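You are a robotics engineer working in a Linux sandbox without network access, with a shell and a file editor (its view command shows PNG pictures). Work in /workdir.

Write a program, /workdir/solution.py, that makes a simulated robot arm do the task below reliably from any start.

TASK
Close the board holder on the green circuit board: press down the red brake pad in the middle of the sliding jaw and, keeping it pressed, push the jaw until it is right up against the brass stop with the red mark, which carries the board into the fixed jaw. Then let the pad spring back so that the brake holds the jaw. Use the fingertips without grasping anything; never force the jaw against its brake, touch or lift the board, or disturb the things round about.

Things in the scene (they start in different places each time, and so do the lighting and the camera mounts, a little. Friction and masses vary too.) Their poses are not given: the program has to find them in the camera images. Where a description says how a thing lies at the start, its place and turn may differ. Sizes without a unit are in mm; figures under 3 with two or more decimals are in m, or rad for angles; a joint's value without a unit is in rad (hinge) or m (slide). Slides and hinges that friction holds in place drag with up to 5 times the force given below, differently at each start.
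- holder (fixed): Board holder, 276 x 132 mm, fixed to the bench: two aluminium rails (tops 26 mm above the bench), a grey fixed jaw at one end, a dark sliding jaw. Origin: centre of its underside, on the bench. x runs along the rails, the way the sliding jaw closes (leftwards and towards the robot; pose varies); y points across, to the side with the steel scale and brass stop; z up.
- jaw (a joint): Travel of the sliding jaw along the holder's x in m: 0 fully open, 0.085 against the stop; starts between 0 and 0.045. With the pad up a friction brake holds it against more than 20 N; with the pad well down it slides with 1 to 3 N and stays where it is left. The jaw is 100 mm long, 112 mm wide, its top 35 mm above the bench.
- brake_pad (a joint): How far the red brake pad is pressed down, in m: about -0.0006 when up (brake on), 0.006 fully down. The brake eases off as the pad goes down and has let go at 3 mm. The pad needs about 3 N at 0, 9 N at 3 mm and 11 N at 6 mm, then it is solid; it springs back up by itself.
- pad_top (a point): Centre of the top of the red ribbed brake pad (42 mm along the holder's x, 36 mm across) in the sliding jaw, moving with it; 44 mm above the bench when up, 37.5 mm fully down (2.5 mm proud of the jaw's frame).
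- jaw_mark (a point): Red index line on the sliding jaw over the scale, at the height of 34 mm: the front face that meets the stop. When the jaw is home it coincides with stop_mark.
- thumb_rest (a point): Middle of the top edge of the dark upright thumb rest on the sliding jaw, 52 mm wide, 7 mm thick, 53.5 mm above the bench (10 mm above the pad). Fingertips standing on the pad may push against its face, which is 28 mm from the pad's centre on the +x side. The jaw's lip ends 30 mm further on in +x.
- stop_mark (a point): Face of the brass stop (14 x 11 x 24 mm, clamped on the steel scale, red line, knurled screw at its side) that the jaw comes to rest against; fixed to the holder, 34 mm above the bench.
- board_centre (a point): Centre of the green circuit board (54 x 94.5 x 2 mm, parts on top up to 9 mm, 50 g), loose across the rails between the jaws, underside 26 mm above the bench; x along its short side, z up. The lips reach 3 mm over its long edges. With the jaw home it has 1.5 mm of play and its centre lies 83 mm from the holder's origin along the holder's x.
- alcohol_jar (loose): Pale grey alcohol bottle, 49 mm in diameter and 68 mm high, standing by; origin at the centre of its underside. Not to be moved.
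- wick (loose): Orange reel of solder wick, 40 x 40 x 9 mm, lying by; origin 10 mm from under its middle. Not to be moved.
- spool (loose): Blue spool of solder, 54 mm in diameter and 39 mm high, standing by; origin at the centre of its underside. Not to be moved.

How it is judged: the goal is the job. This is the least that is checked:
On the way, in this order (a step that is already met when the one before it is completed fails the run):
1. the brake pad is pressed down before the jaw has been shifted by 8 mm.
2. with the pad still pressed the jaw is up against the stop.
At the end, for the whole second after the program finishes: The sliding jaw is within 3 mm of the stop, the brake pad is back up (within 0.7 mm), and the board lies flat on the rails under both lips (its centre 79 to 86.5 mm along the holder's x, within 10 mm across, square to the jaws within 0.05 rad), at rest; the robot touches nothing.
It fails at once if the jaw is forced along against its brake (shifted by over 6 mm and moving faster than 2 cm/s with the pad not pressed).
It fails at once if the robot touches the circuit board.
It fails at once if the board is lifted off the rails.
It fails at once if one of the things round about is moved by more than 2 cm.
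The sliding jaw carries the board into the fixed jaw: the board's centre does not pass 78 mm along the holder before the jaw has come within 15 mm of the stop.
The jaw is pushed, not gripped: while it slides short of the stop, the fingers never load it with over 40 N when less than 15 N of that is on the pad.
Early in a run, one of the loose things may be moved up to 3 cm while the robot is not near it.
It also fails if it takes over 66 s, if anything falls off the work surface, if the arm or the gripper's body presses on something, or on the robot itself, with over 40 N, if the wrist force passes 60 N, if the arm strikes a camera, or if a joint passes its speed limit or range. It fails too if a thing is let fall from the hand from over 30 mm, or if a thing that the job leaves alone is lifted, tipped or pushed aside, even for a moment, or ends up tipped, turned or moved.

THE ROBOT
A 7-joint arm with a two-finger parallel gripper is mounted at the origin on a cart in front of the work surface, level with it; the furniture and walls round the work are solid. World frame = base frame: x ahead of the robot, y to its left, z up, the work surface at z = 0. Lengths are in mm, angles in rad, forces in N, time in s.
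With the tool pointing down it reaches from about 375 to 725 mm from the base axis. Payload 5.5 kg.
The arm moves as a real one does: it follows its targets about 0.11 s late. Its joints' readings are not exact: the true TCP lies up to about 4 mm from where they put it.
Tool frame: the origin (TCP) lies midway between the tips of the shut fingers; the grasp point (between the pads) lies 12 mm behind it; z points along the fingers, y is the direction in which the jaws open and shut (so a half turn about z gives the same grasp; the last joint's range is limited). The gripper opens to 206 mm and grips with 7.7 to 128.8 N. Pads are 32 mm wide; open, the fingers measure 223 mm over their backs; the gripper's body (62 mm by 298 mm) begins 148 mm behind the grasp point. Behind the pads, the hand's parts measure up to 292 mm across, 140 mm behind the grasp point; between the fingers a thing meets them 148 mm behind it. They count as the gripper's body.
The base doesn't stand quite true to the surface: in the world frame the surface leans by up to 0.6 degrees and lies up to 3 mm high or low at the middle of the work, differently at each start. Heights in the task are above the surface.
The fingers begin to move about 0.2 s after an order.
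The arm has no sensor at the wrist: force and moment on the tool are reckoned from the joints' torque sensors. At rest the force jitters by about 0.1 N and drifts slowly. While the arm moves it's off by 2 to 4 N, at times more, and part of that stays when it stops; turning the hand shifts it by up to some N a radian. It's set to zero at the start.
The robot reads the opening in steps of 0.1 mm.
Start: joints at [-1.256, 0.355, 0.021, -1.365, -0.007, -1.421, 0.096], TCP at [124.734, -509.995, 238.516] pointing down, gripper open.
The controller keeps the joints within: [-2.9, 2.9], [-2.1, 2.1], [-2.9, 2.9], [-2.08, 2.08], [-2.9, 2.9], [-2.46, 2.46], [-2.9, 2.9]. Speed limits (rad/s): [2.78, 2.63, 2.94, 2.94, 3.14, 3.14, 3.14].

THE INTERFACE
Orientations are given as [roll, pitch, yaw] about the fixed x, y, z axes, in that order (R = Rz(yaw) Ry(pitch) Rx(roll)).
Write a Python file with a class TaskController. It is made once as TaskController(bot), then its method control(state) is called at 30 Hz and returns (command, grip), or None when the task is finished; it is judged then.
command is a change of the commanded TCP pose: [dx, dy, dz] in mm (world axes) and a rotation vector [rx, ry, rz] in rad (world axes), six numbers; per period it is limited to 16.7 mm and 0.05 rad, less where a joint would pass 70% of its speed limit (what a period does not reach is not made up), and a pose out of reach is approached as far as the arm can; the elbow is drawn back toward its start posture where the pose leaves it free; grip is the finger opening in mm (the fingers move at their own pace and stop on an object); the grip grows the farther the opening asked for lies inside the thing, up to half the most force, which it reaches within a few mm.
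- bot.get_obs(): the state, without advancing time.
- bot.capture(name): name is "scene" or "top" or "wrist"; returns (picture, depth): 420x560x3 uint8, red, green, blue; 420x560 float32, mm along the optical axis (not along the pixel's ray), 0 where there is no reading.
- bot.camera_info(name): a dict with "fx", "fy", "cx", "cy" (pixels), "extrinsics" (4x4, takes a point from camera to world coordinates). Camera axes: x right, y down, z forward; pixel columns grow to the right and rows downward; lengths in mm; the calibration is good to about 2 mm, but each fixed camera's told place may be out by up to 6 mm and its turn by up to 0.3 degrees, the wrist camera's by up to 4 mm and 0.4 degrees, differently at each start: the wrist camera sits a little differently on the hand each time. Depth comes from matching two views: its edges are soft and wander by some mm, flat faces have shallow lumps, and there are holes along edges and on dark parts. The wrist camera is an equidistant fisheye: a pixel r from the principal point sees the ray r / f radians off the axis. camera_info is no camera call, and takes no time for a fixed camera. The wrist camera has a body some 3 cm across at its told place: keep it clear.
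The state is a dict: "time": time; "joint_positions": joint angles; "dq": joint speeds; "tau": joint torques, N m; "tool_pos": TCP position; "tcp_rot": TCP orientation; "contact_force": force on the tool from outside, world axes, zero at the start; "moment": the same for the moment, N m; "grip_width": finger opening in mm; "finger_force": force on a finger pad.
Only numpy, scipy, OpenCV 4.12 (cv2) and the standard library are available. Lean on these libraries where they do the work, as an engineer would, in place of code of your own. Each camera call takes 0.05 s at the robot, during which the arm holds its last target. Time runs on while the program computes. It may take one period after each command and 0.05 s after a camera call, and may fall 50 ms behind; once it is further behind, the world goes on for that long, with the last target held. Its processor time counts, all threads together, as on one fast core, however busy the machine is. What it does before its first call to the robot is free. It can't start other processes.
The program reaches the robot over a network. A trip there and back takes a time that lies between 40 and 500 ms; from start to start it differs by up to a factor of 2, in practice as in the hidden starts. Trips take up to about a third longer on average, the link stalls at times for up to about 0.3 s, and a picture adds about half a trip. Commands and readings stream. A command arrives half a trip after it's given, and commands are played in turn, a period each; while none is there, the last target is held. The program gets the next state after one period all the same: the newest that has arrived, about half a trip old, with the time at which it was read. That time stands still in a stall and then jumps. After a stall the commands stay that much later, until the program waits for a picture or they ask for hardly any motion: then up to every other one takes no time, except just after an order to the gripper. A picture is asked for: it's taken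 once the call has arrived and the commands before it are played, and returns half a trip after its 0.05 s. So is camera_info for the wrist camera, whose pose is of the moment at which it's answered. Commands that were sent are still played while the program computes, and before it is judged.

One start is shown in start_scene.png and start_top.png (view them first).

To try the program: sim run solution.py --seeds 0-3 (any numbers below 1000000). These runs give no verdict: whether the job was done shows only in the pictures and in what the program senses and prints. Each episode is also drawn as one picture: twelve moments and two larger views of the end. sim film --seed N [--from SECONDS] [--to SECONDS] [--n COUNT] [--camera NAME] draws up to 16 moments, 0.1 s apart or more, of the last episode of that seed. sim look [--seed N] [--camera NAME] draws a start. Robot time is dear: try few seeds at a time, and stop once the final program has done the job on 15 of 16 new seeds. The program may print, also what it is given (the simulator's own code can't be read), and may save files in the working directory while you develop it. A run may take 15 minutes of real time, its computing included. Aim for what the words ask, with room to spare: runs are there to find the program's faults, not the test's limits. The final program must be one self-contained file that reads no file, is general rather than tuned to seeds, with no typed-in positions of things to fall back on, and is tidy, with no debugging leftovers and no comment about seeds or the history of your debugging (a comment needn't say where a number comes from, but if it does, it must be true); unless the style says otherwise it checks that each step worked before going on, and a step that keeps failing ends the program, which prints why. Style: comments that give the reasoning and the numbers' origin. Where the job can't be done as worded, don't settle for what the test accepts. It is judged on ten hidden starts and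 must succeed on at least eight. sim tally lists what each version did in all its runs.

View /workdir/start_scene.png

View /workdir/start_top.png

```bash
cd /workdir; ls -la; sim --help; sim run --help; sim look --help; sim film --help; nproc; python3 -c "import cv2,scipy;print(cv2.__version__)"; python3 -c "import matplotlib"
```

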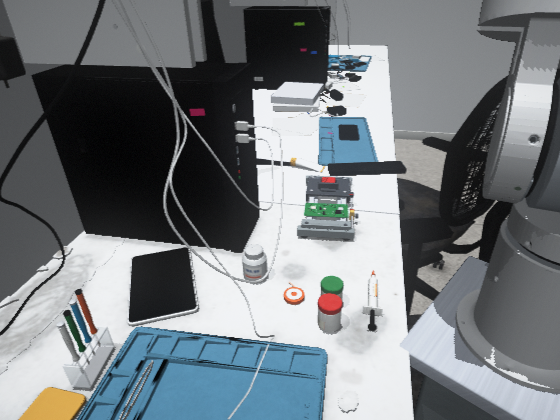

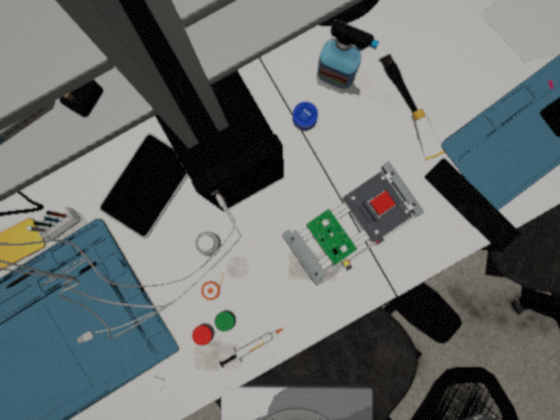

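```text
total 720
drwxr-xr-x  3 agent agent   4096 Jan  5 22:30 .
drwxr-xr-x 23 root  root    4096 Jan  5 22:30 ..
drwxr-xr-x  2 agent agent   4096 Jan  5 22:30 pics
-rw-r--r--  1 agent agent 333416 Jan  1  1970 start_scene.png
-rw-r--r--  1 agent agent 385197 Jan  1  1970 start_top.png
usage: sim [-h] {run,look,film,tally} ...

positional arguments:
  {run,look,film,tally}

options:
  -h, --help            show this help message and exit
usage: sim run [-h] [--seeds SEEDS] [--film] program

positional arguments:
  program

options:
  -h, --help     show this help message and exit
  --seeds SEEDS
  --film
usage: sim look [-h] [--seed SEED] [--camera CAMERA]

options:
  -h, --help       show this help message and exit
  --seed SEED
  --camera CAMERA
usage: sim film [-h] [--seed SEED] [--from START] [--to STOP] [--n N]
                [--camera CAMERA]

options:
  -h, --help       show this help message and exit
  --seed SEED
  --from START
  --to STOP
  --n N
  --camera CAMERA
4
4.12.0
Traceback (most recent call last):
  File "<string>", line 1, in <module>
    import matplotlib
ModuleNotFoundError: No module named 'matplotlib'
```

```bash
cd /workdir; mkdir -p d; cat > probe.py <<'E'
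import numpy as np, pickle, time
class TaskController:
    def __init__(s,bot):
        s.bot=bot
    def control(s,st):
        d={'st':st}
        print(st)
        for n in ['top','scene','wrist']:
            d[n]=(*s.bot.capture(n),s.bot.camera_info(n)); print(n,d[n][2], s.bot.get_obs()['time'])
        pickle.dump(d,open('d/p_%d.pkl'%(abs(d['top'][2]['extrinsics'][0][3]*1000)),'wb'))
        return None
E
sim run probe.py --seeds 0-1; for i in 1 2 3 4 5 6; do sim look --seed $i --camera top; done; sim look --seed 0 --camera wrist; ls d pics
```

```text
seed 0: ran (3.51 s)
  peaks (forces smoothed over 0.04 s; joint_speed as a share of its limit): {'wrist_N': 0.06, 'joint_speed': 0.0}
  printed:
    {'time': 0.0, 'joint_positions': array([-1.25650391,  0.35517026,  0.02126891, -1.36593181, -0.00733136,
           -1.42151739,  0.09551085]), 'dq': array([-7.47645609e-04, -2.89431026e-04, -7.88305709e-04,  4.13597367e-04,
            7.71677932e-04,  7.29427839e-04, -6.59886749e-05]), 'tau': array([-2.04390264e-01, -7.30131123e+01, -3.61085850e+00,  2.89409601e+01,
           -2.18499064e+00,  7.75708246e-02,  2.10652746e-02]), 'tool_pos': array([ 124.66442904, -509.58762781,  238.10236597]), 'tcp_rot': array([-3.14153683e+00,  9.58618847e-04, -1.33097558e+00]), 'contact_force': array([0., 0., 0.]), 'moment': array([-0.0016267 , -0.00105221, -0.00244682]), 'finger_force': 0.0, 'grip_width': 205.547}
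    top {'fx': 637.5108383904007, 'fy': 637.5108383904007, 'cx': 281.71530806847994, 'cy': 209.0392758019529, 'extrinsics': array([[ 2.68249475e-03, -9.97506285e-01,  7.05266988e-02,
             4.49922634e+02],
           [-9.99988554e-01, -2.39637326e-03,  4.14122107e-03,
             4.06970402e+01],
           [-3.96188575e-03, -7.05370003e-02, -9.97501296e-01,
             1.37752750e+03],
           [ 0.00000000e+00,  0.00000000e+00,  0.00000000e+00,
             1.00000000e+00]])} 0.4083
    scene {'fx': 395.8233113305058, 'fy': 395.8233113305058, 'cx': 284.17747157154, 'cy': 212.4580235232234, 'extrinsics': array([[-7.50634868e-01, -3.18339194e-01,  5.78971030e-01,
            -1.22611145e+01],
           [-6.60174052e-01,  3.96890543e-01, -6.37689673e-01,
             5.89429302e+02],
           [-2.67865102e-02, -8.60893754e-01, -5.08079155e-01,
             5.20566484e+02],
           [ 0.00000000e+00,  0.00000000e+00,  0.00000000e+00,
             1.00000000e+00]])} 0.9917
    wrist {'fx': 325.19226210127806, 'fy': 325.19226210127806, 'cx': 283.09116015067417, 'cy': 214.5103893479836, 'extrinsics': array([[-9.71208624e-01, -2.32463800e-01, -5.20998159e-02,
             1.49924030e+02],
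           [-2.38229121e-01,  9.48458308e-01,  2.08982591e-01,
            -5.87399633e+02],
           [ 8.33615954e-04,  2.15377388e-01, -9.76530535e-01,
             4.95016014e+02],
           [ 0.00000000e+00,  0.00000000e+00,  0.00000000e+00,
             1.00000000e+00]])} 1.9917
seed 1: ran (3.55 s)
  peaks (forces smoothed over 0.04 s; joint_speed as a share of its limit): {'wrist_N': 0.06, 'joint_speed': 0.0}
  printed:
    {'time': 0.0, 'joint_positions': array([-1.25650417,  0.35517768,  0.02125492, -1.36593783, -0.00733156,
           -1.42149857,  0.09549726]), 'dq': array([-6.38895382e-04, -8.81908758e-05,  8.58085733e-04,  6.71177338e-05,
            3.09495914e-04,  1.21369191e-03,  4.08569291e-04]), 'tau': array([ 4.72334600e-01, -7.33010835e+01, -3.33226758e+00,  2.89315293e+01,
           -2.09655219e+00,  6.14215699e-02,  2.06067641e-02]), 'tool_pos': array([ 124.65835008, -509.59291397,  238.09699259]), 'tcp_rot': array([-3.14154119e+00,  9.52889358e-04, -1.33097531e+00]), 'contact_force': array([0., 0., 0.]), 'moment': array([ 0.00241454, -0.00552436,  0.00163444]), 'finger_force': 0.0, 'grip_width': 205.547}
    top {'fx': 637.5108383904007, 'fy': 637.5108383904007, 'cx': 281.71530806847994, 'cy': 209.0392758019529, 'extrinsics': array([[-1.92501957e-02, -9.99097745e-01,  3.78566554e-02,
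             4.60808415e+02],
           [-9.99794293e-01,  1.89940933e-02, -7.11314759e-03,
             3.84240780e+01],
           [ 6.38767687e-03, -3.79857975e-02, -9.99257863e-01,
             1.37078039e+03],
           [ 0.00000000e+00,  0.00000000e+00,  0.00000000e+00,
             1.00000000e+00]])} 0.4
    scene {'fx': 395.8233113305058, 'fy': 395.8233113305058, 'cx': 284.17747157154, 'cy': 212.4580235232234, 'extrinsics': array([[-7.18828765e-01, -3.56581082e-01,  5.96770591e-01,
             8.11986910e+00],
           [-6.95185486e-01,  3.66815291e-01, -6.18193887e-01,
             6.10986850e+02],
           [ 1.53166726e-03, -8.59241802e-01, -5.11567375e-01,
             5.21252986e+02],
           [ 0.00000000e+00,  0.00000000e+00,  0.00000000e+00,
             1.00000000e+00]])} 1.0417
    wrist {'fx': 325.19226210127806, 'fy': 325.19226210127806, 'cx': 283.09116015067417, 'cy': 214.5103893479836, 'extrinsics': array([[-9.71211247e-01, -2.32452663e-01, -5.21006063e-02,
             1.49917089e+02],
           [-2.38218415e-01,  9.48461190e-01,  2.08981716e-01,
            -5.87401563e+02],
           [ 8.37046687e-04,  2.15376717e-01, -9.76530680e-01,
             4.95015384e+02],
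           [ 0.00000000e+00,  0.00000000e+00,  0.00000000e+00,
             1.00000000e+00]])} 2.0833
2 run
picture: /workdir/pics/look_1.png
picture: /workdir/pics/look_2.png
picture: /workdir/pics/look_3.png
picture: /workdir/pics/look_4.png
picture: /workdir/pics/look_5.png
picture: /workdir/pics/look_6.png
picture: /workdir/pics/look_7.png
d:
p_449922.pkl
p_460808.pkl

pics:
look_1.png
look_2.png
look_3.png
look_4.png
look_5.png
look_6.png
look_7.png
```

```bash
cd /workdir; cat > v.py <<'E'
import cv2,numpy as np,pickle
ims=[cv2.imread(f'pics/look_{i}.png') for i in range(1,7)]
cv2.imwrite('d/a.png',np.vstack([np.hstack(ims[:3]),np.hstack(ims[3:])]))
d=pickle.load(open('d/p_449922.pkl','rb'))
rows=[]
for n in ['top','scene','wrist']:
    im,dep,ci=d[n]
    v,u=np.mgrid[:420,:560]
    x=(u-ci['cx'])/ci['fx'];y=(v-ci['cy'])/ci['fy']
    if n=='wrist':
        r=np.hypot(x,y);k=np.tan(r)/r;x=x*k;y=y*k
    P=np.dstack([x*dep,y*dep,dep])@ci['extrinsics'][:3,:3].T+ci['extrinsics'][:3,3]
    o=[im[...,::-1]]
    for lo,hi in [(-10,70),(0,800)]:
        h=cv2.applyColorMap(np.clip((P[...,2]-lo)/(hi-lo)*255,0,255).astype(np.uint8),cv2.COLORMAP_TURBO);h[dep==0]=0;o.append(h)
    rows.append(np.hstack(o))
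cv2.imwrite('d/b.png',np.vstack(rows))
E
python3 v.py
```

View /workdir/d/a.png

View /workdir/d/b.png

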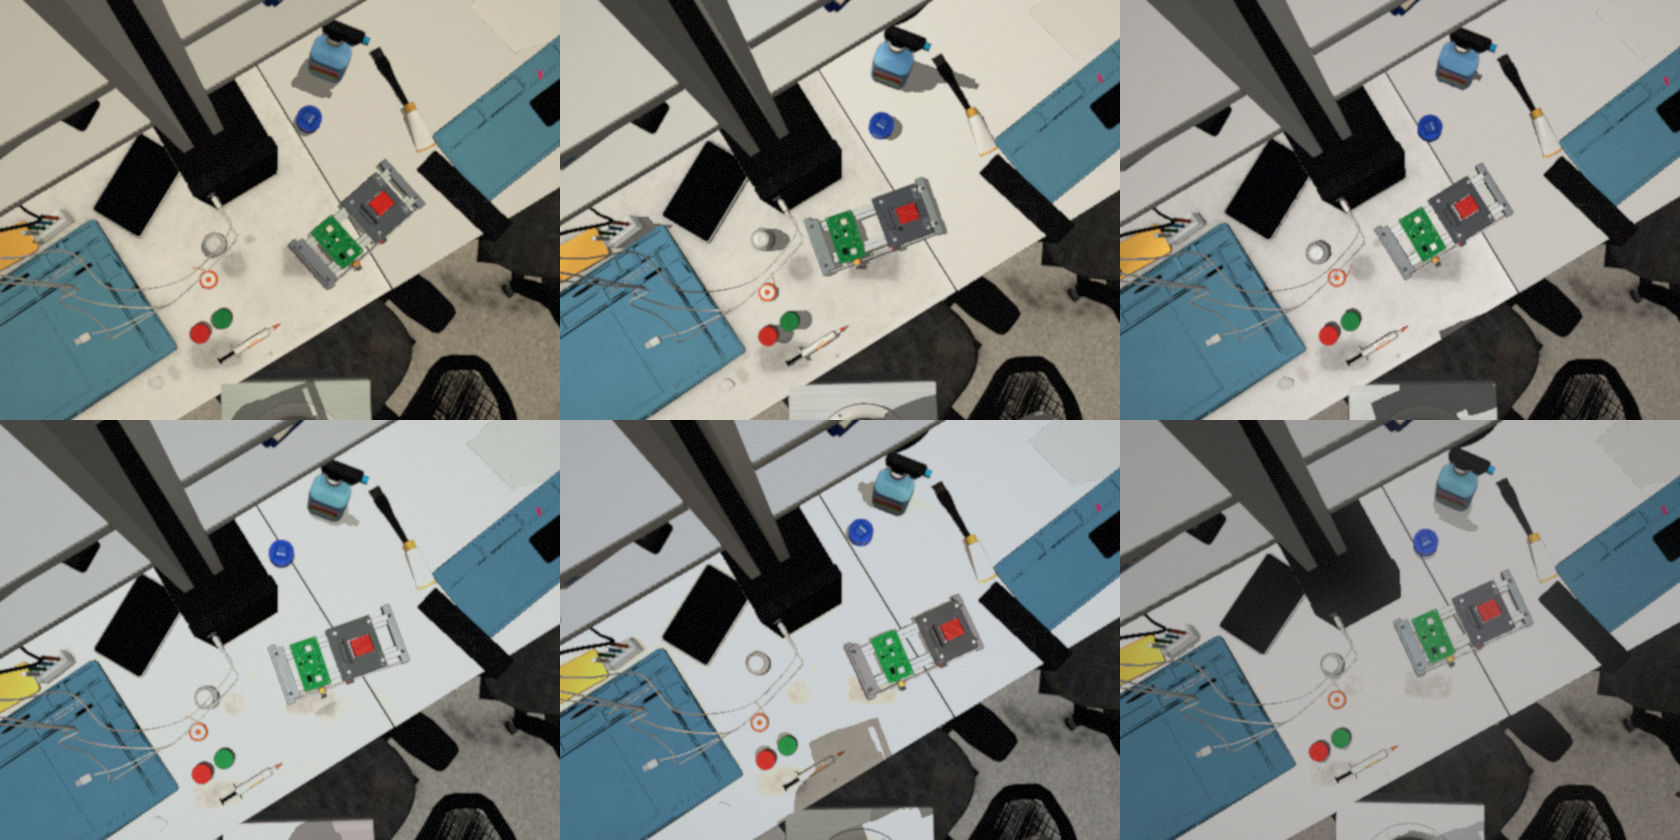

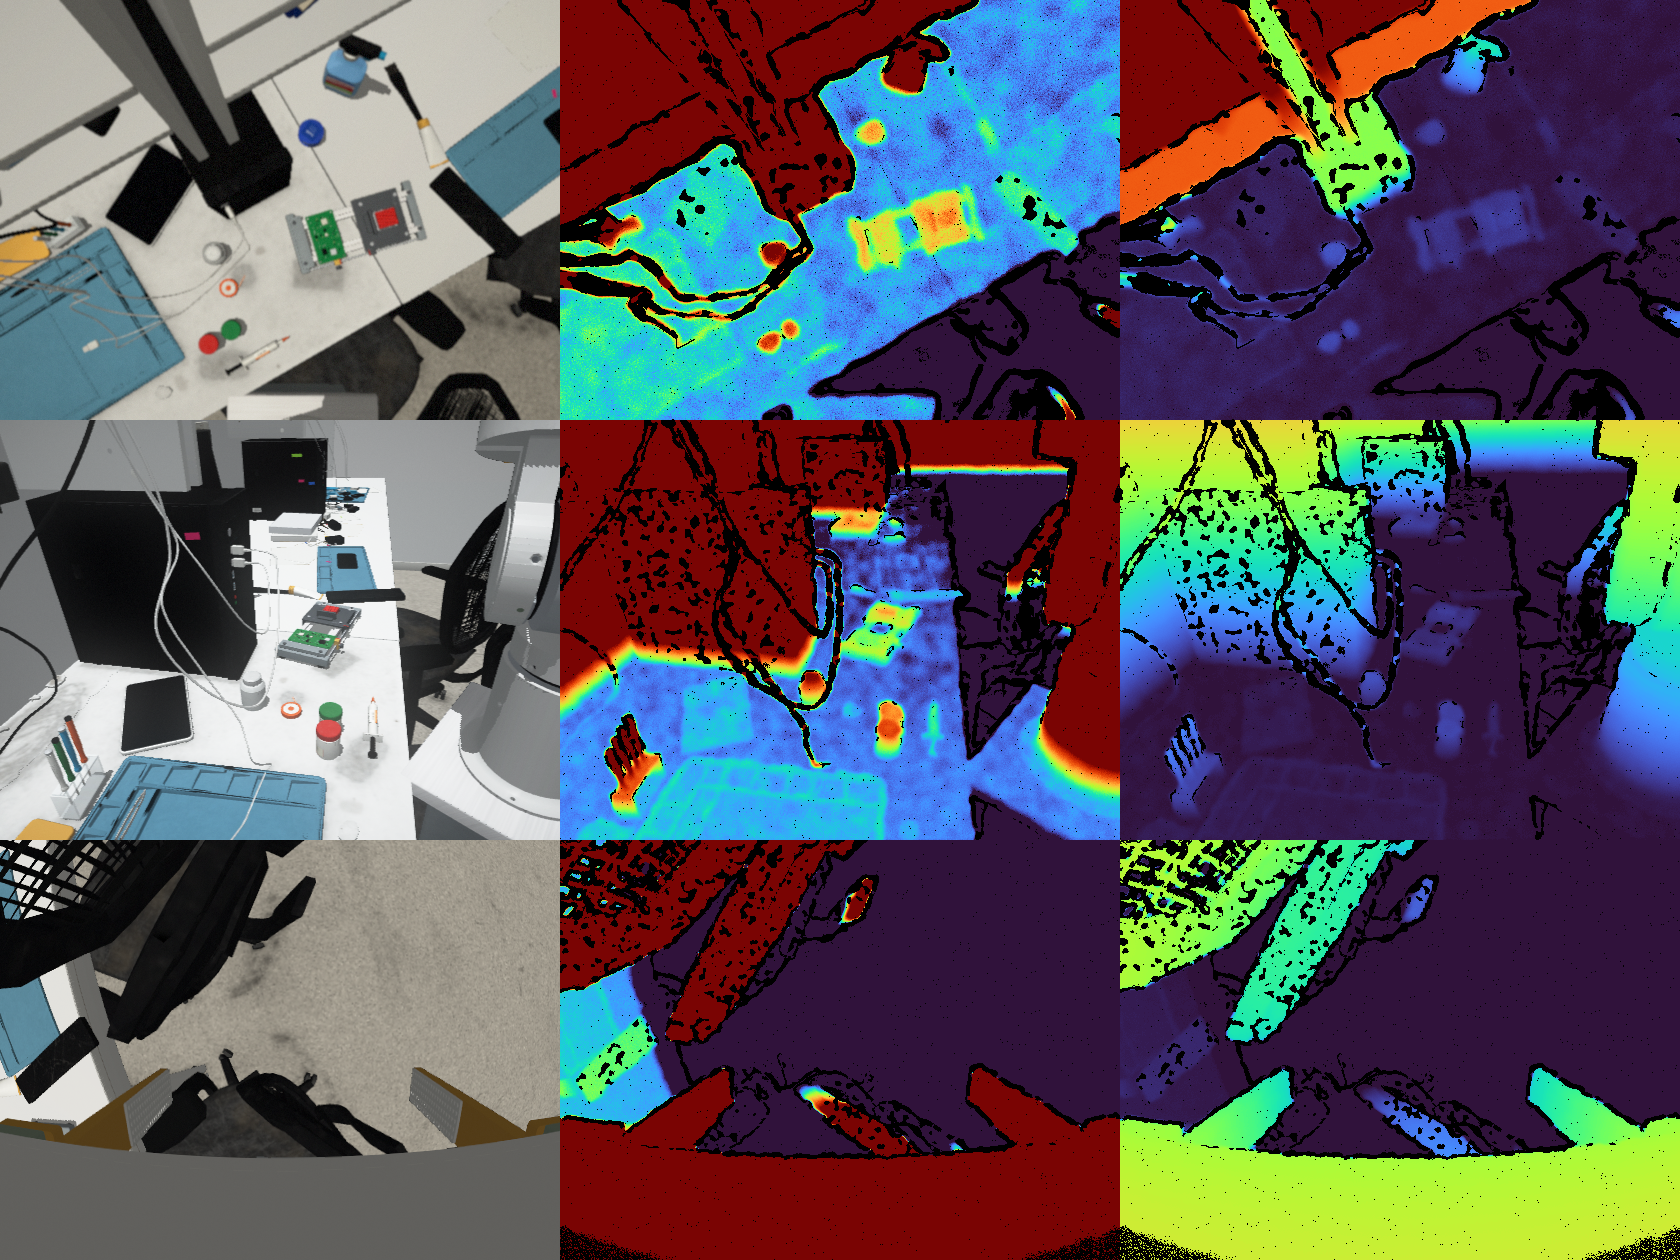

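```bash
cd /workdir; cat > v2.py <<'E'
import cv2,numpy as np,pickle
def cloud(n,im,dep,ci):
    v,u=np.mgrid[:420,:560]
    x=(u-ci['cx'])/ci['fx'];y=(v-ci['cy'])/ci['fy']
    if n=='wrist':
        r=np.hypot(x,y);k=np.tan(r)/r;x=x*k;y=y*k
    return np.dstack([x*dep,y*dep,dep])@ci['extrinsics'][:3,:3].T+ci['extrinsics'][:3,3]
if __name__=='__main__':
  o=[]
  for f in ['449922','460808']:
    d=pickle.load(open(f'd/p_{f}.pkl','rb'))
    H=np.full((700,750),-999.)
    for n in ['top','scene','wrist']:
        P=cloud(n,*d[n])[d[n][1]>0]
        i=((1100-P[:,0])/2).astype(int);j=((500-P[:,1])/2).astype(int)
        m=(i>=0)&(i<700)&(j>=0)&(j<750)
        np.maximum.at(H,(i[m],j[m]),P[m,2])
    H=cv2.dilate(H,np.ones((2,2)))
    h=cv2.applyColorMap(np.clip((H+50)/650*255,0,255).astype(np.uint8),cv2.COLORMAP_TURBO);h[H<-900]=0
    for x in range(-200,1100,100): cv2.line(h,(0,(1100-x)//2),(750,(1100-x)//2),(90,90,90));cv2.putText(h,str(x),(0,(1100-x)//2),0,.4,(255,255,255))
    for y in range(-900,500,100): cv2.line(h,((500-y)//2,0),((500-y)//2,700),(90,90,90));cv2.putText(h,str(y),((500-y)//2,690),0,.4,(255,255,255))
    o.append(h)
  cv2.imwrite('d/a.png',np.hstack(o))
E
python3 v2.py
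```

View /workdir/d/a.png

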